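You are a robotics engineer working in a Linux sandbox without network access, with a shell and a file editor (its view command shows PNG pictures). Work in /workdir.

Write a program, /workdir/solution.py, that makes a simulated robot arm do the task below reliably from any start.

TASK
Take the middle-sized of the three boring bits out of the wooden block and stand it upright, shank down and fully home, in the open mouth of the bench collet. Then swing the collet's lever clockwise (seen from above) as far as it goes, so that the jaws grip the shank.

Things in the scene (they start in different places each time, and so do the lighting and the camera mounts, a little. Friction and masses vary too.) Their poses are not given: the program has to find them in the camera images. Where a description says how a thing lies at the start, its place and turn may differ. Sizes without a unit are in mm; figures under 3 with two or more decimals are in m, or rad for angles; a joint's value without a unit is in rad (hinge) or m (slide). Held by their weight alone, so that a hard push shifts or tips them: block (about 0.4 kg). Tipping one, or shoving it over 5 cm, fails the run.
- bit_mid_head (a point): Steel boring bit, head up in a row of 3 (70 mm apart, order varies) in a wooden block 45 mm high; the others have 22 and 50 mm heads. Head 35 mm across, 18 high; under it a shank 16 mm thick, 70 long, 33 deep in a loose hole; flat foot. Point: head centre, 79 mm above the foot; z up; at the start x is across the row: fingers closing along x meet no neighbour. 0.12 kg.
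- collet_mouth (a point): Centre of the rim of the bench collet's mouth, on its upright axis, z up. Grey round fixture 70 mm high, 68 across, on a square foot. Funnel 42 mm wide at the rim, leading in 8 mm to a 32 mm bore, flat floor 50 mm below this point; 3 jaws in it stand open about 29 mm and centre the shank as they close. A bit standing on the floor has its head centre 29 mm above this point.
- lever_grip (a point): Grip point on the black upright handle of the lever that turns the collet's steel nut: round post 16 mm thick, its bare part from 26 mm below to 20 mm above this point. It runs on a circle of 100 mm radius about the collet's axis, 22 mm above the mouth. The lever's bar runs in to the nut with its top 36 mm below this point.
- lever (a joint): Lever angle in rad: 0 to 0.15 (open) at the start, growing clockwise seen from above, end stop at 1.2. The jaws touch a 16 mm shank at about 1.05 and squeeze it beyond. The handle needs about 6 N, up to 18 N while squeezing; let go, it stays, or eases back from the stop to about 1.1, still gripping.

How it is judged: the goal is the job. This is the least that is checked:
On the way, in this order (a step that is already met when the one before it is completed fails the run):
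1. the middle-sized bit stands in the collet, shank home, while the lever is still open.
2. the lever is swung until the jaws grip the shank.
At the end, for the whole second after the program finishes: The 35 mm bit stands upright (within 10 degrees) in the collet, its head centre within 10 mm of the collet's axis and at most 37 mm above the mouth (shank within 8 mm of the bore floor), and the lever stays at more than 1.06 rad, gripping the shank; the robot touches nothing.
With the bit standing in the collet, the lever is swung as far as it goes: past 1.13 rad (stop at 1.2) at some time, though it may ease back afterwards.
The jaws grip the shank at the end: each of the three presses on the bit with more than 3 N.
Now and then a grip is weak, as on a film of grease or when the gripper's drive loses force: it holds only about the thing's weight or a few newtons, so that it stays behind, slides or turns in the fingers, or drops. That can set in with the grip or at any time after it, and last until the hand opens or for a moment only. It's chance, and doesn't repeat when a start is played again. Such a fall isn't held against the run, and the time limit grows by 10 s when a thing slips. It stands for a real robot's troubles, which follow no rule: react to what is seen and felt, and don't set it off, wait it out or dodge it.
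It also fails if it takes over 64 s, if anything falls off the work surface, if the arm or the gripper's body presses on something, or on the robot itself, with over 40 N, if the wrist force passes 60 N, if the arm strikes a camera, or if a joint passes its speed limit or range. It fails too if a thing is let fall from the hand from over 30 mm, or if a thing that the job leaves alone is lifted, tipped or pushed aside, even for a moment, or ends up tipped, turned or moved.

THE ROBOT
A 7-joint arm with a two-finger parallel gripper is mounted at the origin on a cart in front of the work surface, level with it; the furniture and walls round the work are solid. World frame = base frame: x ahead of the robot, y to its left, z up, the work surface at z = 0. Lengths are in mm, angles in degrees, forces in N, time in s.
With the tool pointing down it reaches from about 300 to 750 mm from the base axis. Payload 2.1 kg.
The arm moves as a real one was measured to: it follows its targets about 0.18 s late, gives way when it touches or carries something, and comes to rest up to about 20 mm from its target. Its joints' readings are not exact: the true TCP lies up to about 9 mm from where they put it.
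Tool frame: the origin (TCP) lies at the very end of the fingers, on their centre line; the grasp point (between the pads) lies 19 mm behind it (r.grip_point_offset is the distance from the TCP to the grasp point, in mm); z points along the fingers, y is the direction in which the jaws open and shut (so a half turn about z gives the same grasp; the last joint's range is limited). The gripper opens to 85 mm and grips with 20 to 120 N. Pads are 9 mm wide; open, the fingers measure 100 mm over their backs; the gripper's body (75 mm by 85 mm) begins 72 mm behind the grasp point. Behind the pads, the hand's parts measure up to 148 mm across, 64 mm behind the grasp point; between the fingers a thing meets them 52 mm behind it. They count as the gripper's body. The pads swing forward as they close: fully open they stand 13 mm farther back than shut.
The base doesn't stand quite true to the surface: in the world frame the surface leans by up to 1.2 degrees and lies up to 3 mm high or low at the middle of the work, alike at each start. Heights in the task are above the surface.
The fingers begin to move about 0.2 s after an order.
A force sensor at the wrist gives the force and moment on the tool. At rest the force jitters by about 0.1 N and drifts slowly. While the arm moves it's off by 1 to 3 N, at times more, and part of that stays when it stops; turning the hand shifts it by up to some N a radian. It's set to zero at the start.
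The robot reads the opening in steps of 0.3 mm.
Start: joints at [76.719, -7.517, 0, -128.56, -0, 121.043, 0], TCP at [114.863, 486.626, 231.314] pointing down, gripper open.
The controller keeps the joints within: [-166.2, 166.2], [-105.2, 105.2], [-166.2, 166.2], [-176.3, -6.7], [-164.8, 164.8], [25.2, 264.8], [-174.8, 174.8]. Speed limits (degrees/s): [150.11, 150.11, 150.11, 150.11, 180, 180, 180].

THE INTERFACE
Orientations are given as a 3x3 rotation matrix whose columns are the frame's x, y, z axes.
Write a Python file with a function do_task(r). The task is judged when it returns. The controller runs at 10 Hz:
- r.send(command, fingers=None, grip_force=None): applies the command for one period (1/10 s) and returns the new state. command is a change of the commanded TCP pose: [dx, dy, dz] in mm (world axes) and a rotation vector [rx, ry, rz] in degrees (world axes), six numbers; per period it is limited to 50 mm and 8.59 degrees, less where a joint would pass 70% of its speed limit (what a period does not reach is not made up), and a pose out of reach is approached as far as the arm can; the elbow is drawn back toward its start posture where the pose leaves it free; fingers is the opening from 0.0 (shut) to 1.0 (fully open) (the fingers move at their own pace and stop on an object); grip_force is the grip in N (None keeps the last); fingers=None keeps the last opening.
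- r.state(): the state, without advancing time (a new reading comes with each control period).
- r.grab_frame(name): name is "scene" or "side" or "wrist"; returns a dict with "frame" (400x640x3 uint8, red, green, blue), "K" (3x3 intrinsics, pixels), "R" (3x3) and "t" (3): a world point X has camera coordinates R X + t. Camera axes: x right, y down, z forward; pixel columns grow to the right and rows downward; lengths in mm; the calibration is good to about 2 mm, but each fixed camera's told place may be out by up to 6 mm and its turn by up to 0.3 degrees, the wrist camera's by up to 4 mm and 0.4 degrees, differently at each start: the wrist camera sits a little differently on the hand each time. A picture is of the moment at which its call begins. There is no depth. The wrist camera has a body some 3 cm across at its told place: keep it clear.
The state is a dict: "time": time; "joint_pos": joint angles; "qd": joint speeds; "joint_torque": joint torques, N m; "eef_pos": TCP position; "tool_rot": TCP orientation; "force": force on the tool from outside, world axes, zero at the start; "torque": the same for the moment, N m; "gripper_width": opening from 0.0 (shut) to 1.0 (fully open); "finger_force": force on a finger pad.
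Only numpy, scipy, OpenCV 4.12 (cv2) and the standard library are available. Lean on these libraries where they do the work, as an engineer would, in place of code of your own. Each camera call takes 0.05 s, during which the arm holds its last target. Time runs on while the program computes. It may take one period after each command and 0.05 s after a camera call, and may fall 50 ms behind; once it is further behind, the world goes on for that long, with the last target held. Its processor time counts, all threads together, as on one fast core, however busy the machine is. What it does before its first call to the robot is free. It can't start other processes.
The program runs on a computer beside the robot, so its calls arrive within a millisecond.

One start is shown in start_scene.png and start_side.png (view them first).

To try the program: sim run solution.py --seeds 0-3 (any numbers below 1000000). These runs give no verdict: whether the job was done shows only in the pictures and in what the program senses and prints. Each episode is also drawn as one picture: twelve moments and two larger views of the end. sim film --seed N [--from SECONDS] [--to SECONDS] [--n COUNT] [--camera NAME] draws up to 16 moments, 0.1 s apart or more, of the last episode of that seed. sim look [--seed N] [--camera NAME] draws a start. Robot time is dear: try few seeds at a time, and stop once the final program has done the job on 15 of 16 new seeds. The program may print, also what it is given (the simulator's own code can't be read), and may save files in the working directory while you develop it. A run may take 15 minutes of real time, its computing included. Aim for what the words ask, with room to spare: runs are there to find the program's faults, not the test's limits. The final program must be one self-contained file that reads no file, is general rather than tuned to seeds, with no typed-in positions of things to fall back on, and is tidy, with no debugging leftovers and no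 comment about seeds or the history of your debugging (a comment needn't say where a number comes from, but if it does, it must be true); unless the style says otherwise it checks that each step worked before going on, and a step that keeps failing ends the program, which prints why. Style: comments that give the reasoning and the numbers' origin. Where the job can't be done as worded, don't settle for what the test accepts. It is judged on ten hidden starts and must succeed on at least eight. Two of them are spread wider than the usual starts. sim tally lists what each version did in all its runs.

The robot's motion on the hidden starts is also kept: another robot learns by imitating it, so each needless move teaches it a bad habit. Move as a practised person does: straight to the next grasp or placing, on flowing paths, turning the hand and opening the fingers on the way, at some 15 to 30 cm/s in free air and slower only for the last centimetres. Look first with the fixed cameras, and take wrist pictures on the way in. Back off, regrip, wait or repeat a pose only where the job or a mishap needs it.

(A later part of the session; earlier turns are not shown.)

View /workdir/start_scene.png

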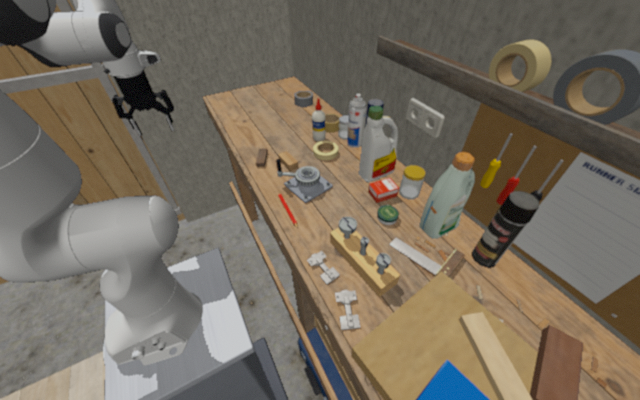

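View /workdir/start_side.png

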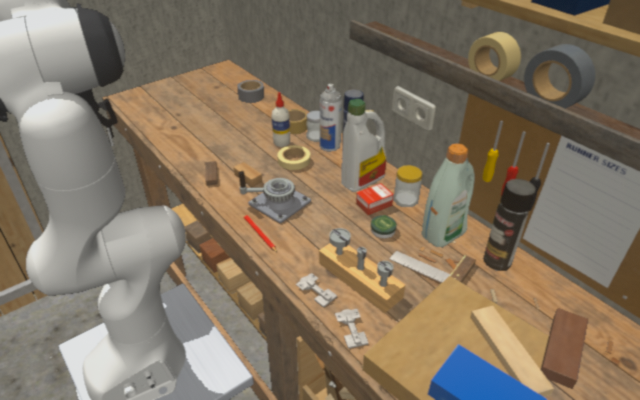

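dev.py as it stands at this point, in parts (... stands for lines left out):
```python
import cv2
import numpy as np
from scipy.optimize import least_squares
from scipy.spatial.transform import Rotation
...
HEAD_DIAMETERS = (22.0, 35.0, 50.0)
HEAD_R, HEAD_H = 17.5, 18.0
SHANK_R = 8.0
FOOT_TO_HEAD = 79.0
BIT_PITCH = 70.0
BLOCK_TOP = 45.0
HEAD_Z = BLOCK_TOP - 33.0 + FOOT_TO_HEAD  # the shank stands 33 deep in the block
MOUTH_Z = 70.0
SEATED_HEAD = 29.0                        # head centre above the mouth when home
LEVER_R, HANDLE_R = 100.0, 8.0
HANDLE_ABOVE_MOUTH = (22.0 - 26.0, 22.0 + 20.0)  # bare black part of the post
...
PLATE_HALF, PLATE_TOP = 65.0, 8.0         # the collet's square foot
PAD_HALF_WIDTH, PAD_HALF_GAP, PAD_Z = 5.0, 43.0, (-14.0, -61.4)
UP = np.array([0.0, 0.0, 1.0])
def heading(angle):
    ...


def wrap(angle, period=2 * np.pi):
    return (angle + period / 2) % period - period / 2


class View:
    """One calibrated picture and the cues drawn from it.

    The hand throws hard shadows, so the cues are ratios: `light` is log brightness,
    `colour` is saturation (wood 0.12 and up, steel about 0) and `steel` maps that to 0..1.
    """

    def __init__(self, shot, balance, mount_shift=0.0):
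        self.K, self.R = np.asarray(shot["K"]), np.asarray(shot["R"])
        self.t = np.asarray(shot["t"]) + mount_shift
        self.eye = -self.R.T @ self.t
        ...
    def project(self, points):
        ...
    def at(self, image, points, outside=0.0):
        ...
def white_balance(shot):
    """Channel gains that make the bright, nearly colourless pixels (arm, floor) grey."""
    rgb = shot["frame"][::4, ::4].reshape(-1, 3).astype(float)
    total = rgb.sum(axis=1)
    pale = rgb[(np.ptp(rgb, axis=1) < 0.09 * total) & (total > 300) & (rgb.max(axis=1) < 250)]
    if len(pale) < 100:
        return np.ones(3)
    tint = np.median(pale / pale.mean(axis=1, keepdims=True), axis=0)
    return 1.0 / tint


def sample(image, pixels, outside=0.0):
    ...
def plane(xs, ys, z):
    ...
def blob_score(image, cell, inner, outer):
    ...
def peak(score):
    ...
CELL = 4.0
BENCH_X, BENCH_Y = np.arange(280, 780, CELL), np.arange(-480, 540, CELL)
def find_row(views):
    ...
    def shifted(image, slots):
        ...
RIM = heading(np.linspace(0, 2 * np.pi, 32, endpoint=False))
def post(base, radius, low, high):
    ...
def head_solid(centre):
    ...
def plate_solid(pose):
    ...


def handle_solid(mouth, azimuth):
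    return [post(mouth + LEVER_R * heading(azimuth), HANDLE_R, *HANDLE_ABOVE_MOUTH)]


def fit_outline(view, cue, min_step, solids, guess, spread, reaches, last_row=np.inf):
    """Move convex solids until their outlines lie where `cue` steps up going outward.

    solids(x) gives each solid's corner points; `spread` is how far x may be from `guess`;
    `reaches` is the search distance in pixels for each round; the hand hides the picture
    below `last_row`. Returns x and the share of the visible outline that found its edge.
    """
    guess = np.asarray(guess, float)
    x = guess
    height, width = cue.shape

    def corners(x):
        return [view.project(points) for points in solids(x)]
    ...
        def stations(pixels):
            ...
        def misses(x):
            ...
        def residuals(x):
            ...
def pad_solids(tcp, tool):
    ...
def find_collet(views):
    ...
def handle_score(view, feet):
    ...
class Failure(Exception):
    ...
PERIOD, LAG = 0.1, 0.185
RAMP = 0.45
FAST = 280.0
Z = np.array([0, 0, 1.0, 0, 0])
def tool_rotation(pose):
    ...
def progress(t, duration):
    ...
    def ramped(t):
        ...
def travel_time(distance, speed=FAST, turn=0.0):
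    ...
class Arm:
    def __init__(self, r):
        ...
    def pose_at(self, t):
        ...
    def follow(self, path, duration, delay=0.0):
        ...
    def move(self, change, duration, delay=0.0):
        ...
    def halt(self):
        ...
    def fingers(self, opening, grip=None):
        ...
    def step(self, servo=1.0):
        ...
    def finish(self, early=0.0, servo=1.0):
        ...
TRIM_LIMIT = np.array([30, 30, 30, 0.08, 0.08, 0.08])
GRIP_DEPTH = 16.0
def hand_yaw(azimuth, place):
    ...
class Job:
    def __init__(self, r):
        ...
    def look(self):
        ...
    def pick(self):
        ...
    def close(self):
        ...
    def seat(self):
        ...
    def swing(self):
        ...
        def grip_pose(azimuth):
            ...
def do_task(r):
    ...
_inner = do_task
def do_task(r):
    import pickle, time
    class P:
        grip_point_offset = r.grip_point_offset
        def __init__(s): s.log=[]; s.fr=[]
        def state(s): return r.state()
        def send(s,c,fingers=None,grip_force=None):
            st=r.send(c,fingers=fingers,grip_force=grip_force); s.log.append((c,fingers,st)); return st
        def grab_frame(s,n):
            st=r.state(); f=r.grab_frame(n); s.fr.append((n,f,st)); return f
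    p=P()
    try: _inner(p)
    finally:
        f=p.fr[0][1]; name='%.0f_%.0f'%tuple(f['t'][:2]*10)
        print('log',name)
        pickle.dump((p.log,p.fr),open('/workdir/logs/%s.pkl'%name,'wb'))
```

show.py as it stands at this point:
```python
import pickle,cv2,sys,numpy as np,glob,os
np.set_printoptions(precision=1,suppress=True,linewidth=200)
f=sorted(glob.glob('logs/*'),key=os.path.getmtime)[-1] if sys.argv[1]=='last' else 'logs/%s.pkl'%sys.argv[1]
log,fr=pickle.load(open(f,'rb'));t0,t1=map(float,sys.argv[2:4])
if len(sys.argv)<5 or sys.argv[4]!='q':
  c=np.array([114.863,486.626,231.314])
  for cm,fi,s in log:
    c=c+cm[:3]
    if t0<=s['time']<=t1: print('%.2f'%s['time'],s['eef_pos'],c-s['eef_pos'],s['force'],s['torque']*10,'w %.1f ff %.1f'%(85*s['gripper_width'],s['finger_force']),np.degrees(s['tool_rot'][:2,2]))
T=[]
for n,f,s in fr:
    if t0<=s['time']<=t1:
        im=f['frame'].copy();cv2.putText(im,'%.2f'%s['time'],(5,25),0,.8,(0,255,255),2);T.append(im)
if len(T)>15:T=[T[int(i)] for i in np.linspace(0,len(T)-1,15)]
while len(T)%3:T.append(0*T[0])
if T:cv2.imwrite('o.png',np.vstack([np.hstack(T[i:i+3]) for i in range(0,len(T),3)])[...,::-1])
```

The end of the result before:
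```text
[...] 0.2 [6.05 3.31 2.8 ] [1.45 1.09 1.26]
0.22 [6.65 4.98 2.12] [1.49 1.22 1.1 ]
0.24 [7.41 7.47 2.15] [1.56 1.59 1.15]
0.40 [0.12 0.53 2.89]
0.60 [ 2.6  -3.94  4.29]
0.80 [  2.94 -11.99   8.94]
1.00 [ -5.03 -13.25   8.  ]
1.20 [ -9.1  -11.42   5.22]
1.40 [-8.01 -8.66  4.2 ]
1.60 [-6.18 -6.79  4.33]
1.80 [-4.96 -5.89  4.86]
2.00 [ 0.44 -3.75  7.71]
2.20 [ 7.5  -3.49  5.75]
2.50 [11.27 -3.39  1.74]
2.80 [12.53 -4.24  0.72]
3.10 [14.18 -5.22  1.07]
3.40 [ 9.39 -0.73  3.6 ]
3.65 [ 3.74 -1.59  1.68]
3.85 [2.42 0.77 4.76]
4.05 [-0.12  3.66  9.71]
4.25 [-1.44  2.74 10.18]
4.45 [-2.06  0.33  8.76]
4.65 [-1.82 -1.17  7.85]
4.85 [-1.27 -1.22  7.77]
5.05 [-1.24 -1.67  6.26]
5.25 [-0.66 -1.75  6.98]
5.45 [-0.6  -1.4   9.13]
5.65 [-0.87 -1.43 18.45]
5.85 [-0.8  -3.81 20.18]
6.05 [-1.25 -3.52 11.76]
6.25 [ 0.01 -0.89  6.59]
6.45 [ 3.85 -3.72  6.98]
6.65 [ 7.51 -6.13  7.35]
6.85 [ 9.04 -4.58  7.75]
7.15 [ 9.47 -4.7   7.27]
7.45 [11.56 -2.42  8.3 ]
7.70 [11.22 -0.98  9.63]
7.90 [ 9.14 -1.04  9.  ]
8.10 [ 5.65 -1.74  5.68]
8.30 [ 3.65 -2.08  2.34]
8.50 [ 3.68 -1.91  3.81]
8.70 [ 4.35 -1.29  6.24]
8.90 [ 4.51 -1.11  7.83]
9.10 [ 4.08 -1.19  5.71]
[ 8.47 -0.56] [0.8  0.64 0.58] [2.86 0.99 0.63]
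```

```bash
cd /workdir; cat > solution.py <<'E'
"""Stand the 35 mm boring bit in the bench collet and swing the lever shut.

The fixed cameras give rough places (about 1 cm). The wrist camera refines each one on the
way in; its pictures share the error of the joint readings, which therefore cancels. The
bore's floor and the lever's stop are found by force.

Lengths are in mm, angles in rad, forces in N. A hand pose is (x, y, z, yaw, pitch) of the
TCP: yaw is the azimuth of the tool's x axis, and at pitch 0 the fingers point straight down.
"""
import cv2
import numpy as np
from scipy.optimize import least_squares
from scipy.spatial.transform import Rotation

cv2.setNumThreads(1)  # the time of all threads counts, so more of them gain nothing

# ---- Sizes from the task description (heights are above the work surface) ----
HEAD_DIAMETERS = (22.0, 35.0, 50.0)
HEAD_R, HEAD_H, SHANK_R = 17.5, 18.0, 8.0
HEAD_TO_FOOT = 79.0
BIT_PITCH = 70.0
HEAD_Z = 45.0 - 33.0 + HEAD_TO_FOOT  # block height less hole depth, plus the bit
MOUTH_Z, BORE_DEPTH = 70.0, 50.0
LEVER_R, HANDLE_R = 100.0, 8.0
HANDLE_SPAN = (22.0 - 26.0, 22.0 + 20.0)  # the black post, above the mouth
LEVER_TRAVEL = (1.2 - 0.15, 1.2)          # from the start to the stop, least and most
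FULL_OPENING = 85.0
# A fallen bit rests on the rims of its foot and its head, 70 mm apart.
LYING_SLOPE = np.arctan2(HEAD_R - SHANK_R, 70.0)
LYING_Z = HEAD_R + HEAD_H / 2 * np.sin(LYING_SLOPE)

# ---- Sizes measured in wrist pictures ----
PLATE_HALF, PLATE_TOP = 65.0, 8.0  # the collet's square foot
PAD_HALF_WIDTH, PAD_HALF_GAP, PAD_SPAN = 5.0, 43.0, (-14.0, -61.4)  # open pads, tool frame
FINGERTIP_ROW, PALM_ROW = 245, 340  # the fingers, then the palm, hide the rows below these

# ---- Motion ----
PERIOD = 0.1
LAG = 0.2           # how late the arm follows, fitted to a logged run
CRUISE = 280.0      # mm/s in free air
TURN_RATE = 0.9     # rad/s: under 8.59 degrees a command even with a picture in between
RAMP = 0.45         # s to gather or lose speed
OPENING = 64.0      # 14 mm of room on each side of the head
GRIP_DEPTH = 15.0   # TCP past the head's centre; leaves it 14 mm over the rim once seated
BIT_GRIP, LEVER_GRIP = 50.0, 60.0
LYING_LEAN = np.radians(25)  # little enough to keep the hand's body over nearby things
TOUCH = 4.0         # above the 1 to 3 N that the sensor is off by while moving
STOP_PUSH = 27.0    # well above the 18 N of squeezing, well below the wrist's 60 N
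ATTEMPTS = 4

UP = np.array([0.0, 0.0, 1.0])
HEIGHT = np.array([0.0, 0.0, 1.0, 0.0, 0.0])  # picks the height out of a pose
RIM_ANGLES = np.linspace(0, 2 * np.pi, 32, endpoint=False)
CELL = 4.0  # search grid over the part of the bench that the arm can work on
BENCH_X, BENCH_Y = np.arange(280, 780, CELL), np.arange(-480, 540, CELL)


class Mishap(Exception):
    """A step went wrong in a way that another attempt may put right."""


class Failure(Exception):
    """The job cannot go on."""


# ======================================= Geometry =======================================

def heading(azimuth):
    """Horizontal unit vector(s) at an azimuth."""
    return np.stack([np.cos(azimuth), np.sin(azimuth), np.zeros_like(azimuth)], axis=-1)


def azimuth_of(vector):
    return np.arctan2(vector[1], vector[0])


def wrap(angle, period=2 * np.pi):
    return (angle + period / 2) % period - period / 2


def tool_rotation(yaw, pitch):
    return Rotation.from_euler("ZYX", [yaw, pitch, np.pi])


def hand_yaw(azimuth, place):
    """Of the two yaws along `azimuth`, the one nearer the hand's turn at the start.

    That keeps the last joint within -165..15 degrees, and the lever's swing raises it by 69.
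    """
    preferred = azimuth_of(place) + np.radians(75)
    return preferred + wrap(azimuth - preferred, np.pi)


def plane(xs, ys, z):
    x, y = np.meshgrid(xs, ys, indexing="ij")
    return np.stack([x, y, np.full_like(x, z)], axis=-1)


def patch(centre, half_size, cell):
    """A level grid of points round `centre`."""
    offsets = np.arange(-half_size, half_size + cell / 2, cell)
    return plane(centre[0] + offsets, centre[1] + offsets, centre[2])


def cylinder(origin, axis, radius, span):
    """Points on the two rims of a cylinder."""
    u = np.cross(axis, [1.0, 0.0, 0.0] if abs(axis[2]) > 0.7 else UP)
    u /= np.linalg.norm(u)
    rim = radius * (np.outer(np.cos(RIM_ANGLES), u) + np.outer(np.sin(RIM_ANGLES), np.cross(axis, u)))
    return np.vstack([origin + rim + s * axis for s in span])


def bit_solids(head, axis):
    """Head and shank; `axis` points from the head to the foot."""
    return [cylinder(head, axis, HEAD_R, (-HEAD_H / 2, HEAD_H / 2)),
            cylinder(head, axis, SHANK_R, (HEAD_H / 2, HEAD_TO_FOOT))]


def lying_axis(azimuth):
    """Axis of a fallen bit whose head points toward `azimuth`."""
    return -np.cos(LYING_SLOPE) * heading(azimuth) - np.sin(LYING_SLOPE) * UP


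def plate_solids(collet):
    """The square foot of a collet given as (mouth x, y, z, turn)."""
    corners = collet[:3] + np.sqrt(2) * PLATE_HALF * heading(collet[3] + np.pi / 4 + np.arange(4) * np.pi / 2)
    return [np.vstack([corners + (z - MOUTH_Z) * UP for z in (0.0, PLATE_TOP)])]


# ======================================== Vision ========================================

def white_balance(shot):
    """Channel gains that make the bright, nearly colourless pixels (arm, floor) grey."""
    rgb = shot["frame"][::4, ::4].reshape(-1, 3).astype(float)
    total = rgb.sum(axis=1)
    pale = rgb[(np.ptp(rgb, axis=1) < 0.09 * total) & (total > 300) & (rgb.max(axis=1) < 250)]
    if len(pale) < 100:
        return np.ones(3)
    return 1.0 / np.median(pale / pale.mean(axis=1, keepdims=True), axis=0)


def sample(image, pixels, outside=0.0):
    """The image's values at an array (at least 2-D) of pixel positions."""
    grid = pixels.reshape(-1, pixels.shape[-2], 2).astype(np.float32)
    return cv2.remap(image, grid, None, cv2.INTER_LINEAR, borderValue=outside).reshape(pixels.shape[:-1])


class View:
    """One calibrated picture and the cues drawn from it.

    The hand throws hard shadows, so the cues are ratios: `light` is log brightness, `colour`
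    is saturation (steel near 0, wood above 0.1), and `steel` maps saturation to 1..0.
    """

    def __init__(self, shot, balance, mount_shift=0.0):
        self.K, self.R = np.asarray(shot["K"]), np.asarray(shot["R"])
        self.t = np.asarray(shot["t"]) + mount_shift
        self.eye = -self.R.T @ self.t
        rgb = cv2.GaussianBlur(shot["frame"].astype(np.float32), (0, 0), 0.6)
        red, green, blue = (channel * float(gain) for channel, gain in zip(cv2.split(rgb), balance))
        total = red + green + blue + 30.0  # the 30 keeps black pixels' noise out of the ratios
        self.light = np.log(total)
        self.colour = (cv2.max(cv2.max(red, green), blue) - cv2.min(cv2.min(red, green), blue)) / total
        self.steel = np.clip((0.10 - self.colour) / 0.06, 0, 1)

    def project(self, points):
        p = (points @ self.R.T + self.t) @ self.K.T
        return p[..., :2] / p[..., 2:]

    def at(self, cue, points):
        return sample(cue, self.project(points))


def peak(score):
    return np.unravel_index(np.argmax(score), score.shape)


def contrast(image, inside, around):
    """At every cell, the mean under the mask `inside` less the mean under `around`."""
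    return cv2.filter2D(image, -1, (inside / inside.sum() - around / around.sum()).astype(np.float32))


def radii(reach, cell):
    """Each cell's distance from the middle of a kernel."""
    n = int(np.ceil(reach / cell))
    return cell * np.hypot(*np.mgrid[-n:n + 1, -n:n + 1])


def blob_score(image, cell, radius, ring):
    rho = radii(ring[1], cell)
    return contrast(image, rho <= radius, (rho >= ring[0]) & (rho <= ring[1]))


def handle_score(view, feet):
    """How much darker than both its sides a post is (0..1) over each point at mouth height."""
    aside = 2 * HANDLE_R * heading(azimuth_of(feet.reshape(-1, 3).mean(axis=0) - view.eye) + np.pi / 2)
    darker = []
    for z in np.linspace(HANDLE_SPAN[0] + 6, HANDLE_SPAN[1] - 4, 3):
        left, middle, right = (view.at(view.light, feet + z * UP + k * aside) for k in (-1, 0, 1))
        darker.append(np.minimum(left, right) - middle)
    return np.clip(np.min(darker, axis=0), 0, 1)


def outline_stations(shapes):
    """Stations 2 pixels apart on the convex hulls of pixel sets, where no other hull covers them.

    Each station is (first corner, second corner, blend), so it can follow the corners.
    """
    rings = [cv2.convexHull(shape.astype(np.float32), returnPoints=False).ravel() for shape in shapes]
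    hulls = [shape[ring].astype(np.float32) for shape, ring in zip(shapes, rings)]
    stations, count = [], 0
    for shape, ring, own in zip(shapes, rings, hulls):
        ring = np.append(ring, ring[0])
        run = np.append(0, np.cumsum(np.linalg.norm(np.diff(shape[ring], axis=0), axis=1)))
        for side, blend in zip(*np.divmod(np.interp(np.arange(1, run[-1], 2), run, np.arange(len(run))), 1)):
            a, b = ring[int(side)], ring[int(side) + 1]
            point = tuple(shape[a] + blend * (shape[b] - shape[a]))
            if all(hull is own or cv2.pointPolygonTest(hull, point, False) < 0 for hull in hulls):
                stations.append((count + a, count + b, blend))
        count += len(shape)
    return map(np.array, zip(*stations))


def fit_outline(view, cue, min_step, solids, guess, spread, reaches, last_row=np.inf):
    """Move convex solids until their outlines lie where `cue` steps up going outward.

    solids(x) gives each solid's corner points, `spread` says how far x may be from `guess`,
    and `reaches` is the search distance in pixels for each round. Rows below `last_row` are
    left out. Returns x and the share of the outline in view that lies on an edge.
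    """
    x = guess = np.asarray(guess, float)
    height, width = cue.shape
    for reach in reaches:
        shapes = [view.project(points) for points in solids(x)]
        corners = np.vstack(shapes)
        if np.abs(corners).max() > 4 * width:
            return guess, 0.0
        first, second, blend = outline_stations(shapes)
        along = corners[second] - corners[first]
        here = corners[first] + blend[:, None] * along
        normal = along[:, ::-1] * [1, -1] / np.linalg.norm(along, axis=1, keepdims=True)
        seen = np.all((here > 3) & (here < [width - 4, min(height - 4, last_row)]), axis=1)
        if seen.sum() < 12:
            return guess, 0.0

        # The strongest step across 2 pixels on each normal, nearer ones slightly preferred.
        offsets = np.arange(-reach - 1, reach + 1.1, 0.25)
        profile = sample(cue, here[:, None] + offsets[:, None] * normal[:, None], np.nan)
        steps, offsets = np.nan_to_num(profile[:, 8:] - profile[:, :-8]), offsets[4:-4]
        best = np.argmax(steps * (1 - 0.3 * (offsets / reach) ** 2), axis=1)
        found = seen & (steps[np.arange(len(best)), best] > min_step)
        edges = here + offsets[best, None] * normal

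        def misses(x):
            p = view.project(np.vstack(solids(x)))
            return np.sum((p[first] + blend[:, None] * (p[second] - p[first]) - edges) * normal, axis=1)[found]

        def residuals(x):
            # Neighbouring stations share their errors, so together they count as 16 readings;
            # the pull of a far edge, likely a wrong one, is capped.
            m = misses(x)
            capped = m / np.sqrt(1 + 0.5 * (m / max(0.7, reach / 5)) ** 2)
            return np.append(capped * np.sqrt(16 / seen.sum()), (x - guess) / spread)

        x = least_squares(residuals, x, x_scale=spread, max_nfev=5).x
    return x, np.sum(np.abs(misses(x)) < 1.3) / seen.sum()


def find_mount_shift(view, tcp, tool):
    """The wrist camera's mounting error, from where it sees the dark faces of the open pads."""
    pads = [tcp + np.array([[x, y, z] for x in (-PAD_HALF_WIDTH, PAD_HALF_WIDTH) for z in PAD_SPAN]) @ tool.T
            for y in (-PAD_HALF_GAP, PAD_HALF_GAP)]
    shift, share = fit_outline(view, view.light, 0.15, lambda s: [pad + s @ view.R for pad in pads],
                               np.zeros(3), np.full(3, 4.0), (10, 5, 3, 2))
    return shift if share > 0.5 else np.zeros(3)


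def find_row(views):
    """The middle-sized head's centre and the row's azimuth: three steel discs of known sizes."""
    maps = []
    for view in views:
        steel = np.minimum(*(view.at(view.steel, plane(BENCH_X, BENCH_Y, HEAD_Z + dz)) for dz in (-2, 7)))
        # Dilating by one cell allows for the two cameras disagreeing.
        maps.append([cv2.dilate(blob_score(steel, CELL, d / 2, (d / 2 + 3, d / 2 + 12)), np.ones((3, 3)))
                     for d in HEAD_DIAMETERS])
    small, middle, large = np.mean(maps, axis=0)
    cells = np.argwhere(middle >= 0.4 * middle.max())
    azimuths = np.radians(np.arange(0, 360, 3))
    slot = heading(azimuths)[:, :2] * BIT_PITCH / CELL

    def along_row(score, slots):
        return sample(score, (cells[:, None] + slots * slot)[..., ::-1])

    parts = np.array([[along_row(middle, 0), along_row(small, small_slot), along_row(large, large_slot)]
                      for small_slot, large_slot in ((-1, 1), (1, 2), (2, 1))])
    score = (parts.mean(axis=1) + parts.min(axis=1)) / 2  # all three must be there
    if score.max() < 0.25:
        raise Failure("the fixed cameras do not show the row of bits")
    _, cell, turn = peak(score)
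    return np.array([BENCH_X[cells[cell, 0]], BENCH_Y[cells[cell, 1]], HEAD_Z]), azimuths[turn]


def find_collet(views):
    """Each view's (mouth x, y, z, turn) and the lever's azimuth: a grey plate with a black post by it."""
    grid = plane(BENCH_X, BENCH_Y, MOUTH_Z)
    handle_circle = (np.abs(radii(LEVER_R + 12, CELL) - LEVER_R) < 12).astype(np.uint8)
    score = 0.0
    for view in views:
        steel = view.at(view.steel, grid + (PLATE_TOP - MOUTH_Z) * UP)
        score += blob_score(steel, CELL, PLATE_HALF, (1.35 * PLATE_HALF, 1.6 * PLATE_HALF))
        score += 0.5 * cv2.dilate(handle_score(view, grid), handle_circle)
    centre = grid[peak(score)]

    azimuths = np.radians(np.arange(360.0))
    collets, shares, handle = [], [], 0.0
    for view in views:
        collet, share = max((fit_outline(view, view.colour, 0.03, plate_solids, [*centre, turn],
                                         [15, 15, 0.1, 0.3], (6, 3, 2)) for turn in (-0.5, 0.0, 0.5)),
                            key=lambda fit: fit[1])
        collets.append(collet)
        shares.append(share)
        handle += handle_score(view, (collet[:3] + LEVER_R * heading(azimuths))[None])[0]
    if max(shares) < 0.45 or handle.max() < 0.15:
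        raise Failure("the fixed cameras do not show the collet and its lever")
    return collets, azimuth_of(heading(azimuths[handle > 0.8 * handle.max()]).sum(axis=0))


def find_lying_bit(steel, grid, cell):
    """Score, head centre and head azimuth of the best match to a fallen bit in a map of steel."""
    n = int((HEAD_TO_FOOT + 12) / cell)
    offsets = cell * np.mgrid[-n:n + 1, -n:n + 1].transpose(1, 2, 0)
    best = (-np.inf, None, None)
    for azimuth in np.radians(np.arange(0, 360, 15)):
        down, across = -offsets @ heading(azimuth)[:2], np.abs(offsets @ heading(azimuth + np.pi / 2)[:2])

        def shape(margin):
            head = (np.abs(down) < HEAD_H / 2 + margin) & (across < HEAD_R + margin)
            return head | ((down > 0) & (down < HEAD_TO_FOOT + margin) & (across < SHANK_R + margin))

        score = contrast(steel, shape(0), shape(12) & ~shape(3))
        if score.max() > best[0]:
            best = (score.max(), grid[peak(score)], azimuth)
    return best


# ======================================== Motion ========================================

def progress(t, duration):
    """The share of a stroke done after t seconds: smooth ramps with a steady speed between."""
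    ramp = min(RAMP, duration / 2)

    def ramped(t):
        u = min(max(t / ramp, 0.0), 1.0)
        return ramp * (u - np.sin(np.pi * u) / np.pi) / 2 + max(0.0, t - ramp)

    t = min(t, duration)
    return (ramped(t) - ramped(t - duration + ramp)) / (duration - ramp)


def travel_time(change):
    return RAMP + max(np.linalg.norm(change[:3]) / CRUISE, np.linalg.norm(change[3:]) / TURN_RATE, 0.1)


class Arm:
    """Plays a sum of smooth strokes that may overlap, so moves and corrections flow together.

    Joint friction leaves the soft arm up to 20 mm from its target; `trim` integrates that away.
    """

    TRIM_LIMIT = np.array([25.0, 25.0, 25.0, 0.08, 0.08, 0.08])

    def __init__(self, r):
        self.r = r
        self.state = r.state()
        self.start_tool = self.tool
        yaw, pitch, _ = Rotation.from_matrix(self.tool).as_euler("ZYX")
        self.origin = np.array([*self.tcp, yaw, pitch])
        self.strokes, self.clock = [], 0.0
        self.trim, self.error = np.zeros(6), np.zeros(6)
        self.sent = self.tcp, tool_rotation(yaw, pitch)
        self.history = [(self.state["time"], *self.origin)]
        self.opening = self.grip = None

    @property
    def tcp(self):
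        return np.asarray(self.state["eef_pos"], float)

    @property
    def tool(self):
        return np.asarray(self.state["tool_rot"], float)

    @property
    def force(self):
        return np.asarray(self.state["force"], float)

    @property
    def width(self):
        return FULL_OPENING * self.state["gripper_width"]

    @property
    def goal(self):
        return self.pose_at(np.inf)

    @property
    def time_left(self):
        return max((start + duration for start, duration, _ in self.strokes), default=0.0) - self.clock

    def pose_at(self, t):
        return self.origin + sum(path(progress(t - start, duration)) for start, duration, path in self.strokes)

    def follow(self, path, duration, delay=0.0):
        """Add a stroke; path(s) is the change of pose for s in 0..1."""
        self.strokes.append((self.clock + delay, duration, path))

    def move(self, change, duration, delay=0.0):
        change = np.pad(change, (0, 5 - len(change)))
        self.follow(lambda s: s * change, duration, delay)

    def correct(self, change):
        """Blend in a new estimate of where the hand is going."""
        self.move(change, max(0.4, 1.5 * travel_time(change) - 0.45))

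    def fly(self, pose, delay=0.0):
        """Cross over to `pose`, rising at the start or sinking toward the end; returns the crossing's time."""
        change = pose - self.goal
        across, vertical = travel_time(change * (1 - HEIGHT)), RAMP + abs(change[2]) / (0.5 * CRUISE)
        self.move(change * (1 - HEIGHT), across, delay)
        self.move(change * HEIGHT, vertical, delay + (max(0.0, across + 0.2 - vertical) if change[2] < 0 else 0.0))
        return across

    def halt(self):
        """Drop the rest of the plan."""
        self.origin, self.strokes = self.pose_at(self.clock), []
        self.move(np.zeros(3), PERIOD)

    def fingers(self, opening, grip=None):
        self.opening, self.grip = opening / FULL_OPENING, grip

    def step(self, trim=True):
        """Play one period. In contact `trim` must be off, or it would press ever harder."""
        now = self.r.state()["time"]
        self.history = self.history[-12:] + [(now + 1e-4, *self.history[-1][1:])]
        self.clock += PERIOD + min(now - self.state["time"], 0.05)  # make up for one picture
        pose = self.pose_at(self.clock)
        shift = pose[:3] + self.trim[:3] - self.sent[0]
        turn = (Rotation.from_rotvec(self.trim[3:]) * tool_rotation(*pose[3:]) * self.sent[1].inv()).as_rotvec()
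        # Stay inside the controller's limits, so that the sum of the commands stays known.
        scale = 1 / max(1.0, np.linalg.norm(shift) / 49.0, np.linalg.norm(turn) / 0.149)
        self.state = self.r.send([*(scale * shift), *np.degrees(scale * turn)],
                                 fingers=self.opening, grip_force=self.grip)
        self.sent = self.sent[0] + scale * shift, Rotation.from_rotvec(scale * turn) * self.sent[1]
        self.history.append((self.state["time"], *pose))

        # The error is taken against where the plan was one lag ago.
        times, *columns = np.transpose(self.history)
        recent = np.array([np.interp(self.state["time"] - LAG + np.array([-0.06, 0, 0.06]), times, c) for c in columns])
        due, velocity = recent.mean(axis=1), (recent[:3, 2] - recent[:3, 0]) / 0.12
        twist = (tool_rotation(*due[3:]) * Rotation.from_matrix(self.tool).inv()).as_rotvec()
        self.error = np.append(due[:3] - self.tcp, twist)
        if trim:
            # At speed the error is mostly drag, and learning it would make the hand overshoot.
            level, total = np.linalg.norm(velocity[:2]), np.linalg.norm(velocity)
            gain = 0.25 / (1 + (np.array([level, level, 1.5 * total, level, level, level]) / 70.0) ** 2)
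            self.trim = np.clip(self.trim + gain * self.error, -self.TRIM_LIMIT, self.TRIM_LIMIT)

    def finish(self, early=0.0):
        while self.time_left > early:
            self.step()

    def close(self, grip):
        """Order the grip once the hand is in place, and return the opening when the fingers rest."""
        for _ in range(6):
            if np.linalg.norm(self.error[:2]) < 2.0:
                break
            self.step()
        self.fingers(0.0, grip)
        start = self.width
        for count in range(15):
            before = self.width
            self.step(trim=count < 2)  # the fingers start 0.2 s after the order
            if self.width < start - 3 and before - self.width < 2.0:
                break
        return self.width

    def release(self, opening):
        """Open, and return as soon as the pads are clear."""
        self.fingers(opening)
        clear = min(self.width + 8.0, opening - 2.0)
        for _ in range(15):
            self.step(trim=False)
            if self.width > clear:
                return
        raise Failure("the fingers do not open")


# ========================================= Job ==========================================

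class Job:
    def __init__(self, r):
        """Survey the bench from the start pose."""
        self.r = r
        shots = {name: r.grab_frame(name) for name in ("side", "scene", "wrist")}
        self.arm = Arm(r)
        self.balance = {name: white_balance(shot) for name, shot in shots.items()}
        *self.first_views, wrist = (View(shots[name], self.balance[name]) for name in shots)
        self.mount_shift = find_mount_shift(wrist, self.arm.tcp, self.arm.tool)
        self.head, self.row = find_row(self.first_views)
        self.first_collets, self.lever = find_collet(self.first_views)
        self.collet = np.append(np.mean(self.first_collets, axis=0)[:3], self.first_collets[0][3])
        self.lever_start = self.lever
        self.held = None  # the bit in the tool frame: head x, head z, tilt about the closing axis

    @property
    def mouth(self):
        return self.collet[:3]

    def look(self, name="wrist"):
        return View(self.r.grab_frame(name), self.balance[name], self.mount_shift if name == "wrist" else 0.0)

    # ------------------------------------ Picking up ------------------------------------

    def sight_head(self, view, search):
        """The standing head's centre in a wrist picture, or None."""
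        guess = self.head
        if not 45 < view.project(guess)[1] < PALM_ROW - 30:
            return None
        if search:  # the rough place is good to 2 cm; the neighbours are 7 cm away
            grid = patch(guess + 5 * UP, 70, 2.0)
            score = blob_score(view.at(view.steel, grid), 2.0, HEAD_R, (HEAD_R + 3, HEAD_R + 10))
            score[np.linalg.norm(grid - guess, axis=2) > 32] = -1
            guess = grid[peak(score)] - 5 * UP
        # The fitted height follows from the size, so a head of another size cannot pass.
        head, share = fit_outline(view, view.colour, 0.04, lambda x: bit_solids(x, -UP)[:1],
                                  guess, [8, 8, 6], (8, 4, 2))
        return head if share > 0.6 and abs(head[2] - HEAD_Z) < 22 else None

    def pick_from_block(self):
        """Fly to the bit, sighting it on the way in, and grip its head across the row."""
        arm, hover = self.arm, 42.0  # the fingertips cross 33 mm over the heads
        across = arm.fly(np.array([*(self.head + hover * UP), hand_yaw(self.row, self.head), 0.0]))
        arrival = arm.clock + across
        arm.finish(early=1.4)
        arm.fingers(OPENING)
        sightings, sinking = 0, False
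        while not sinking or arm.time_left > 0:
            if arm.tcp[2] > self.head[2] + 25:  # lower down, corrections would come too late
                head = self.sight_head(self.look(), search=not sightings)
                if head is not None:
                    change = (head - self.head) * (0.6 if sightings else 1.0)
                    self.head, sightings = self.head + change, sightings + 1
                    arm.correct(change)
            if not sinking and sightings >= 2 and arm.clock > arrival - 0.25:
                arm.move(-(hover + GRIP_DEPTH) * UP, 0.9)
                sinking = True
            if not sinking and arm.time_left < -0.8:
                raise Mishap("the wrist camera does not find the bit in the block")
            arm.step()
        self.grip_head(self.head, -UP)

    def grip_head(self, head, axis):
        arm = self.arm
        width = arm.close(BIT_GRIP)
        if not self.head_sized(width):
            raise Mishap(f"the fingers closed to {width:.0f} mm, not on the 35 mm head")
        x, _, z = arm.tool.T @ (head - arm.tcp)
        axis = arm.tool.T @ axis
        self.held = np.array([x, z, np.arctan2(axis[0], axis[2])])

    @staticmethod
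    def head_sized(width):
        """Halfway to the other heads' sizes, less the 3 mm that the pads give."""
        return 25.5 < width < 39.5

    # -------------------------------- Carrying and seating ------------------------------

    @staticmethod
    def held_bit(held):
        """Head centre and axis in the tool frame; the fingers centre the bit in y."""
        return np.array([held[0], 0.0, held[1]]), np.array([np.sin(held[2]), 0.0, np.cos(held[2])])

    def check_hold(self):
        if not self.head_sized(self.arm.width):
            raise Mishap("the bit slipped out of the fingers")

    def sight_held(self, view):
        """Follow the bit if it slides or turns in the fingers. It shows only against wood."""
        tcp, tool = self.arm.tcp, self.arm.tool

        def solids(held):
            head, axis = self.held_bit(held)
            return bit_solids(tcp + tool @ head, tool @ axis)

        held, share = fit_outline(view, view.colour, 0.04, solids, self.held, [3, 6, 0.15], (14, 6, 2))
        if share > 0.5:
            self.held = held
        elif view.at(view.steel, patch(tcp + tool @ self.held_bit(self.held)[0], 8, 2.0)).mean() < 0.15:
            raise Mishap("the bit is no longer seen between the fingers")

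    def sight_collet(self, view, first):
        collet, share = fit_outline(view, view.colour, 0.04, plate_solids, self.collet, [12, 12, 6, 0.1],
                                    (26, 12, 4, 2) if first else (8, 4, 2), FINGERTIP_ROW)
        if share > 0.6:
            self.collet = self.collet + (collet - self.collet) * (1.0 if first else 0.6)
        return share > 0.6

    def seat_pose(self, yaw, foot_height):
        """The pose that holds the bit upright on the collet's axis, its foot so high over the mouth."""
        head, axis = self.held_bit(self.held)
        foot = tool_rotation(yaw, self.held[2]).apply(head + HEAD_TO_FOOT * axis)
        return np.array([*(self.mouth + foot_height * UP - foot), yaw, self.held[2]])

    def carry(self, lift, yaw):
        """Lift the bit and bring it over the mouth, watching the bit and then the collet."""
        arm, hover = self.arm, 20.0
        rise = travel_time(lift * UP) + 0.1
        arm.move(lift * UP, rise)
        across = arm.fly(self.seat_pose(yaw, hover), delay=0.6 * rise)  # by then the foot is out of its hole
        arrival = arm.clock + 0.6 * rise + across
        sightings, next_look = 0, arm.clock + rise
        while arm.clock < arrival + 0.1 or sightings < 2 or np.linalg.norm(arm.error[:2]) > 5.0:
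            if arm.time_left < -1.0:
                if sightings:
                    break
                raise Failure("the wrist camera does not find the collet")
            arm.step()
            self.check_hold()
            near = np.linalg.norm((arm.tcp - self.mouth)[:2]) < 100
            if near or arm.clock >= next_look:
                view, next_look = self.look(), arm.clock + 0.35
                if near:
                    sightings += self.sight_collet(view, first=not sightings)
                else:
                    self.sight_held(view)
                arm.correct(self.seat_pose(yaw, hover) - arm.goal)

    def seat(self, yaw):
        """Lower the bit until the bore's floor is felt, and let it go."""
        arm = self.arm
        for _ in range(ATTEMPTS):
            home, rest = self.seat_pose(yaw, -BORE_DEPTH)[2], arm.force
            # Briskly to just above the floor, then on at 3 cm/s until the soft arm feels it.
            arm.move((home + 4 - arm.goal[2]) * UP, 1.1)
            arm.move(-30 * UP, 1.4, delay=0.65)
            while arm.force[2] - rest[2] < TOUCH and arm.time_left > -0.3:
                arm.step(trim=arm.tcp[2] > home + BORE_DEPTH - 8)
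                self.check_hold()
            push = arm.force - rest
            arm.halt()
            # The rim and funnel stop the foot 42 to 50 mm early; a bit that has slid down
            # unseen but is still held meets the floor at most 24 mm early.
            if arm.tcp[2] < home + 27:
                arm.move((arm.tcp[2] - arm.goal[2]) * UP, 0.3)
                arm.release(OPENING)
                return
            # The funnel pushes the foot toward the axis.
            self.collet[:2] += 5.0 * push[:2] / max(np.linalg.norm(push[:2]), 1.0)
            arm.move(self.seat_pose(yaw, 8.0) - arm.goal, 0.7)
            arm.finish(early=-LAG)
        raise Failure("the shank does not go into the collet")

    def bit_in_collet(self):
        """Whether the side camera sees the head, which stands out past the collet against the bench."""
        first, view = self.first_views[0], self.look("side")
        top = patch(self.first_collets[0][:3] + (HEAD_TO_FOOT - BORE_DEPTH + HEAD_H / 2) * UP, 8, 2.0)
        return np.median(view.at(view.colour, top)) < max(0.07, 0.6 * np.median(first.at(first.colour, top)))

    # ----------------------------------- After a slip -----------------------------------

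    def back_off(self, height):
        """Stop, open the hand and take it straight up to `height` if it is lower."""
        arm = self.arm
        arm.halt()
        arm.release(OPENING)
        rise = max(0.0, height - arm.goal[2]) * UP
        arm.move(rise, travel_time(rise) + 0.1)
        arm.finish(early=0.2)

    def find_fallen_bit(self):
        """Head centre and azimuth of a bit on the bench: new steel in both fixed cameras."""
        grid = plane(BENCH_X, BENCH_Y, SHANK_R + 4)
        new = []
        for name, first in zip(("side", "scene"), self.first_views):
            view = self.look(name)
            faded = np.clip((cv2.erode(first.colour, np.ones((2, 2))) - view.colour - 0.03) / 0.05, 0, 1)
            new.append(view.at(faded * (view.colour < 0.11), grid))
        score, head, azimuth = find_lying_bit(np.mean(new, axis=0) * (np.min(new, axis=0) > 0), grid, CELL)
        if score < 0.25:
            raise Mishap("the fallen bit is not to be seen lying on the bench")
        return np.array([*head[:2], LYING_Z, azimuth])

    def pick_from_bench(self, lying):
        """Grip a fallen bit's head with the hand leaning away from the shank.

        The wrist can then stand the bit up by leaning the other way, toward the robot's base.
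        """
        arm, hover = self.arm, 125.0  # the fingertips cross over the standing bits

        def grip_pose(height):
            bearing = azimuth_of(lying)
            yaw = bearing + np.clip(wrap(lying[3] - bearing), -2.95, 2.95)  # the last joint's range
            tcp = lying[:3] + tool_rotation(yaw, LYING_LEAN).apply([0, 0, 9.0])  # 10 mm over the bench
            return np.array([*(tcp + height * UP), yaw, LYING_LEAN])

        def sight(view, guess):
            fit, share = fit_outline(view, view.colour, 0.04, lambda x: bit_solids(x[:3], lying_axis(x[3])),
                                     guess, [8, 8, 5, 0.2], (10, 5, 2), PALM_ROW)
            return fit if share > 0.5 else None

        # Look straight down on it first: its turn decides which way the wrist must wind.
        middle = lying[:3] + 0.4 * HEAD_TO_FOOT * lying_axis(lying[3])
        yaw = arm.goal[3]
        arm.fly(np.array([*(middle + 30 * heading(yaw) + 180 * UP), yaw, 0.0]))
        arm.finish(early=-LAG)
        view, grid = self.look(), patch(middle, 120, 2.0)
        close_by = np.linalg.norm(grid - middle, axis=2) < 75
        _, head, azimuth = find_lying_bit(view.at(view.steel, grid) * close_by, grid, 2.0)
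        lying = sight(view, [*head[:2], LYING_Z + self.head[2] - HEAD_Z, azimuth])
        if lying is None:
            raise Mishap("the wrist camera does not find the fallen bit")

        arm.fly(grip_pose(hover))
        arm.finish(early=0.2)
        rest = arm.force
        arm.move(-hover * UP, 1.8)
        while arm.time_left > -LAG:
            arm.step()
            if arm.force[2] - rest[2] > 2 * TOUCH:
                raise Mishap("the hand met something over the fallen bit")
            if 30 < arm.tcp[2] - lying[2] < 100 and (fit := sight(self.look(), lying)) is not None:
                before, lying = grip_pose(0.0), (lying + fit) / 2
                change = grip_pose(0.0) - before
                arm.correct(np.append(change[:3], wrap(change[3])))
        self.grip_head(lying[:3], lying_axis(lying[3]))

    def place_bit(self):
        """Get the bit into the collet from wherever it is, and the hand to the lever's handle."""
        arm, in_block = self.arm, True
        for _ in range(ATTEMPTS):
            try:
                if in_block:
                    self.held = None
                    self.pick_from_block()
                    # Lift the foot 20 mm over the other heads, and turn the hand along the
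                    # lever already, so that it can slide straight out to the handle.
                    yaw = hand_yaw(self.lever, self.mouth)
                    self.carry(HEAD_TO_FOOT + HEAD_H / 2 + 20, yaw)
                    self.seat(yaw)
                elif not self.bit_in_collet():
                    self.pick_from_bench(self.find_fallen_bit())
                    yaw = azimuth_of(self.mouth)
                    self.carry(190.0, yaw)
                    self.seat(yaw)
                self.reach_handle()
                if self.bit_in_collet():
                    return
                raise Mishap("the bit does not stand in the collet")
            except Mishap as mishap:
                print(f"{arm.state['time']:.1f} s: {mishap}")
                # A bit that was lost right over its hole is looked for there first.
                in_block = in_block and self.held is not None and np.linalg.norm((arm.tcp - self.head)[:2]) < 25
                self.back_off(self.head[2] + 42 if in_block else 220.0)
        raise Failure("the bit could not be stood in the collet")

    # ------------------------------------- The lever ------------------------------------

    def handle_pose(self, azimuth):
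        """Pads on the post, closing along its path; the fingertips stay 30 mm over the bar."""
        yaw = hand_yaw(self.lever_start, self.mouth) + azimuth - self.lever_start
        return np.array([*(self.mouth + LEVER_R * heading(azimuth) + 17 * UP), yaw, 0.0])

    def sight_handle(self, view):
        """The lever's azimuth in a wrist picture, or None."""
        def solids(x):
            return [cylinder(self.mouth + (LEVER_R + x[1]) * heading(x[0]), UP, HANDLE_R, HANDLE_SPAN)]

        if view.project(solids([self.lever, 0.0])[0])[:, 1].max() > PALM_ROW + 15:
            return None
        azimuths = self.lever + np.arange(-0.3, 0.3, 0.01)
        score = handle_score(view, (self.mouth + LEVER_R * heading(azimuths))[None])[0]
        guess = azimuths[score >= 0.8 * score.max()].mean()
        fit, share = fit_outline(view, view.light, 0.2, solids, [guess, 0.0], [0.1, 3.0], (6, 3), PALM_ROW)
        return fit[0] if share > 0.35 else None

    def reach_handle(self):
        """Bring the open fingers round the handle, sighting it on the way."""
        arm = self.arm
        change = self.handle_pose(self.lever) - arm.goal
        aside = abs(change[:3] @ heading(self.lever + np.pi / 2))
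        if aside < 15 and np.abs(change[3:]).max() < 0.25 and change[2] > -25:
            # From the seated bit the post comes straight in between the fingers.
            arm.move(change * HEIGHT, 0.5)
            arm.move(change * (1 - HEIGHT), 1.0)
        else:
            rise = max(0.0, change[2] + 65) * UP
            arm.move(rise, 0.7)
            arm.fly(self.handle_pose(self.lever) + 55 * HEIGHT, delay=0.5 if rise.any() else 0.0)
            arm.move(-55 * UP, 0.9, delay=arm.time_left - 0.2)
        while arm.time_left > 0:
            arm.step()
            if 0.1 < arm.time_left < 0.8 and (azimuth := self.sight_handle(self.look())) is not None:
                arm.correct(self.handle_pose(azimuth) - arm.goal) if abs(azimuth - self.lever) > 0.02 else None
                self.lever = azimuth

    def swing_to_stop(self):
        """Swing the gripped handle clockwise until the stop is felt."""
        arm = self.arm
        start, rest, rest_tool = self.lever, arm.force, arm.tool
        # The sensor has an offset that turns with the hand and was zeroed in the start pose;
        # the reading in free air gives it. The last rows keep it small if the hand has hardly turned.
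        offset = np.linalg.lstsq(np.vstack([rest_tool - arm.start_tool, 0.1 * np.eye(3)]),
                                 np.append(rest, np.zeros(3)), rcond=None)[0]
        width = arm.close(LEVER_GRIP)
        if not 7 < width < 22:
            raise Mishap(f"the fingers closed to {width:.0f} mm, not on the handle")

        # The arm is soft (about 0.3 N/mm), so its target must run ahead along the tangent:
        # by 15 mm to keep the lever moving, and by up to 14 cm more to squeeze and meet the stop.
        end = self.lever_start - np.mean(LEVER_TRAVEL)
        arc, first = min(end - start, 0.0), self.handle_pose(start)
        duration = RAMP + max(0.3, -arc / TURN_RATE)

        def path(s):
            azimuth = start + s * arc
            lead = 15.0 * min(1.0, 10 * s) * heading(azimuth - np.pi / 2)
            return self.handle_pose(azimuth) - first + np.pad(lead, (0, 2))

        arm.follow(path, duration)
        arm.move(140 * heading(end - np.pi / 2), 2.0, delay=duration - 0.35)
        while True:
            arm.step(trim=False)
            azimuth = self.lever + wrap(azimuth_of(arm.tcp - self.mouth) - self.lever)
            push = (arm.force - rest - (arm.tool - rest_tool) @ offset) @ heading(azimuth + np.pi / 2)
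            if not 5 < arm.width < 30 or self.lever_start - azimuth > LEVER_TRAVEL[1] + 0.2:
                trouble = "the handle slipped out of the fingers"
                break
            self.lever = azimuth
            if push > STOP_PUSH:
                short = self.lever_start - azimuth < LEVER_TRAVEL[0] - 0.08
                trouble = "the lever jammed short of its stop" if short else None
                break
            if arm.time_left < -0.5:
                trouble = "the lever's stop was not felt"
                break

        # Take the load off before opening, or the hand would spring ahead. A little lead
        # stays, so that the hand cannot drag the lever back.
        arm.halt()
        arm.move(self.handle_pose(azimuth - 0.05) - arm.goal, 0.55)
        while arm.time_left > 0.25:
            arm.step(trim=False)
        arm.release(45.0)
        if trouble:
            raise Mishap(trouble)

    def clamp(self):
        """Close the collet, lift the hand clear and check that the lever stays."""
        arm = self.arm
        for attempt in range(ATTEMPTS):
            try:
                if attempt:
                    self.reach_handle()
                self.swing_to_stop()
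                stop = self.lever
                arm.move(55 * UP, 0.75)
                arm.finish(early=-0.1)
                azimuth = self.sight_handle(self.look())
                if azimuth is None or azimuth - stop < 0.2:  # easing back by 0.1 is normal
                    return
                self.lever = azimuth
                raise Mishap("the lever has come open again")
            except Mishap as mishap:
                print(f"{arm.state['time']:.1f} s: {mishap}")
                self.back_off(self.handle_pose(self.lever)[2] + 55)
        raise Failure("the lever could not be swung to its stop")


def do_task(r):
    try:
        job = Job(r)
        job.place_bit()
        job.clamp()
        if not job.bit_in_collet():
            raise Failure("the lever is shut, but the bit is not seen in the collet")
        print("Done: the bit stands in the collet and the lever has been swung to its stop.")
    except Failure as failure:
        print(f"Stopped: {failure}.")
E
cat > trace.txt <<'E'


np.set_printoptions(precision=2, suppress=True, linewidth=200)
_fit = fit_outline
_R = []
def fit_outline(view, cue, min_step, solids, guess, *a):
    import sys
    x, q = _fit(view, cue, min_step, solids, guess, *a)
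    who = sys._getframe(1).f_code.co_name
    if who.startswith('sight') or who == 'find_mount_shift':
        if _R: _R[0].fits.append((len(_R[0].fr)-1, who, x, q, [view.project(p) for p in solids(x)]))
    return x, q
def _tr(cls, name):
    f = getattr(cls, name)
    def g(self, *a, **k):
        out = f(self, *a, **k)
        arm = getattr(self, 'arm', self)
        extra = ''
        if name == 'swing_to_stop': extra = 'travel %.3f end-plate %.1f' % (self.lever_start - self.lever, np.degrees(wrap(self.lever - self.collet[3] - 1.2, np.pi/2) + 1.2))
        if name == 'seat': extra = 'below home %.1f held %s' % (self.seat_pose(a[0], -50)[2] - arm.tcp[2], self.held)
        if name == 'grip_head': extra = 'held %s head %s' % (self.held, a[0])
        if name == 'reach_handle': extra = 'lever change %.3f' % (self.lever - self.lever_start)
        print('%.2f' % arm.state['time'], name, '' if out is None else out, extra, 'err', arm.error[:3].round(1))
        return out
    setattr(cls, name, g)
for n in 'grip_head carry seat reach_handle bit_in_collet swing_to_stop find_fallen_bit'.split(): _tr(Job, n)
_inner = do_task
def do_task(r):
    import pickle
    class P:
        def __init__(s): s.log=[]; s.fr=[]; s.fits=[]
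        def state(s): return r.state()
        def send(s,c,fingers=None,grip_force=None):
            if 'meddle' in globals(): fingers = meddle(r.state(), fingers)
            st=r.send(c,fingers=fingers,grip_force=grip_force); s.log.append((c,fingers,st)); return st
        def grab_frame(s,n):
            st=r.state(); f=r.grab_frame(n); s.fr.append((n,f,st)); return f
    p=P(); _R[:]=[p]
    try: _inner(p)
    finally:
        f=p.fr[0][1]; name='%.0f_%.0f'%tuple(abs(f['t'][:2]*10))
        ff=[round(s['finger_force']) for c,fi,s in p.log if fi==0 and s['finger_force']>0]
        print('log',name,'ff',[v for i,v in enumerate(ff) if i==0 or abs(v-ff[i-1])>6])
        for who in ('sight_head','sight_held','sight_collet','sight_handle','sight'):
            print('  ',who,[round(float(q),2) for _,w,_,q,_ in p.fits if w==who])
        pickle.dump((p.log,p.fr,p.fits),open('/workdir/logs/%s.pkl'%name,'wb'))
E
sed -i 's/^log,fr=/log,fr,fits=/; s/^for n,f,s in fr:/for i,(n,f,s) in enumerate(fr):/' show.py
python3 - <<'E'
s=open('show.py').read()
s=s.replace("T.append(im)","""T.append(im)
        for k,who,x,q,sh in fits:
            if k==i:
                print('%.2f'%s['time'],who,x.round(2).tolist(),'%.2f'%q)
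                for p in sh: cv2.polylines(im,[cv2.convexHull((p*16).astype('i4'))],True,(0,255,0),1,cv2.LINE_AA,4)""")
open('show.py','w').write(s)
E
rm logs/*; cat solution.py trace.txt > dev.py; sim run dev.py --seeds 1-2
```

```text
seed 1: ran (19.22 s, 0.17 s of it while the program computed)
  peaks (forces smoothed over 0.04 s; joint_speed as a share of its limit): {'wrist_N': 5.48, 'joint_speed': 0.44}
  printed:
    4.62 grip_head  held [  1.07 -15.39   0.  ] head [464.13 -88.14  96.54] err [-2.2  2.2  0.4]
    8.17 carry   err [2.1 2.1 0.3]
    9.72 seat  below home 2.1 held [  3.72 -15.68  -0.02] err [-3.  -1.7 -4.1]
    11.17 reach_handle  lever change -0.187 err [3.1 3.  0.2]
    11.17 bit_in_collet False  err [3.1 3.  0.2]
    11.2 s: the bit does not stand in the collet
    12.22 bit_in_collet False  err [-4.8 -3.9  0.6]
    12.22 find_fallen_bit [576.   348.    18.71   3.93]  err [-4.8 -3.9  0.6]
    13.8 s: the wrist camera does not find the fallen bit
    14.42 bit_in_collet False  err [-1.7 -1.2  0.8]
    14.42 find_fallen_bit [576.   348.    18.71   3.93]  err [-1.7 -1.2  0.8]
    15.6 s: the wrist camera does not find the fallen bit
    16.22 bit_in_collet False  err [-0.5 -0.   5.6]
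    16.22 find_fallen_bit [576.   348.    18.71   3.93]  err [-0.5 -0.   5.6]
    17.3 s: the wrist camera does not find the fallen bit
    Stopped: the bit could not be stood in the collet.
    log 3330_2973 ff [1, 50]
       sight_head [0.69, 0.89, 0.9, 0.92, 0.91, 0.9, 0.91, 0.89]
       sight_held [0.54, 0.52, 0.38]
       sight_collet [0.88, 0.83, 0.92, 0.92, 0.92, 0.94, 0.94, 0.93, 0.94]
       sight_handle [0.53, 0.54, 0.6]
       sight [0.04, 0.05, 0.06]
seed 2: ran (16.69 s, 0.19 s of it while the program computed)
  peaks (forces smoothed over 0.04 s; joint_speed as a share of its limit): {'wrist_N': 32.88, 'joint_speed': 0.35}
  printed:
    4.64 grip_head  held [ -0.54 -19.04  -0.01] head [ 563.73 -103.65   97.97] err [-4.  -0.4  4. ]
    7.64 carry   err [ 3.9 -0.2 -1.8]
    9.29 seat  below home 2.5 held [ -0.54 -19.04  -0.01] err [-2.3  0.1 -6. ]
    10.64 reach_handle  lever change -0.067 err [-1.9  0.6  3.2]
    10.64 bit_in_collet True  err [-1.9  0.6  3.2]
    14.39 swing_to_stop  travel 1.164 end-plate 69.3 err [10.6 -2.1  1.9]
    15.29 bit_in_collet True  err [-2.5 -1.1 -4.4]
    Done: the bit stands in the collet and the lever has been swung to its stop.
    log 3284_3382 ff [50, 57]
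       sight_head [0.79, 0.87, 0.94, 0.92, 0.9, 0.9]
       sight_held [0.41, 0.24]
       sight_collet [0.98, 0.96, 0.93, 0.93, 0.95, 0.97, 0.97, 0.96, 0.96]
       sight_handle [0.49, 0.51, 0.53, 0.69]
       sight []
seed 1 drawn, picture: /workdir/pics/film_28_1.png
seed 2 drawn, picture: /workdir/pics/film_28_2.png
2 run
```

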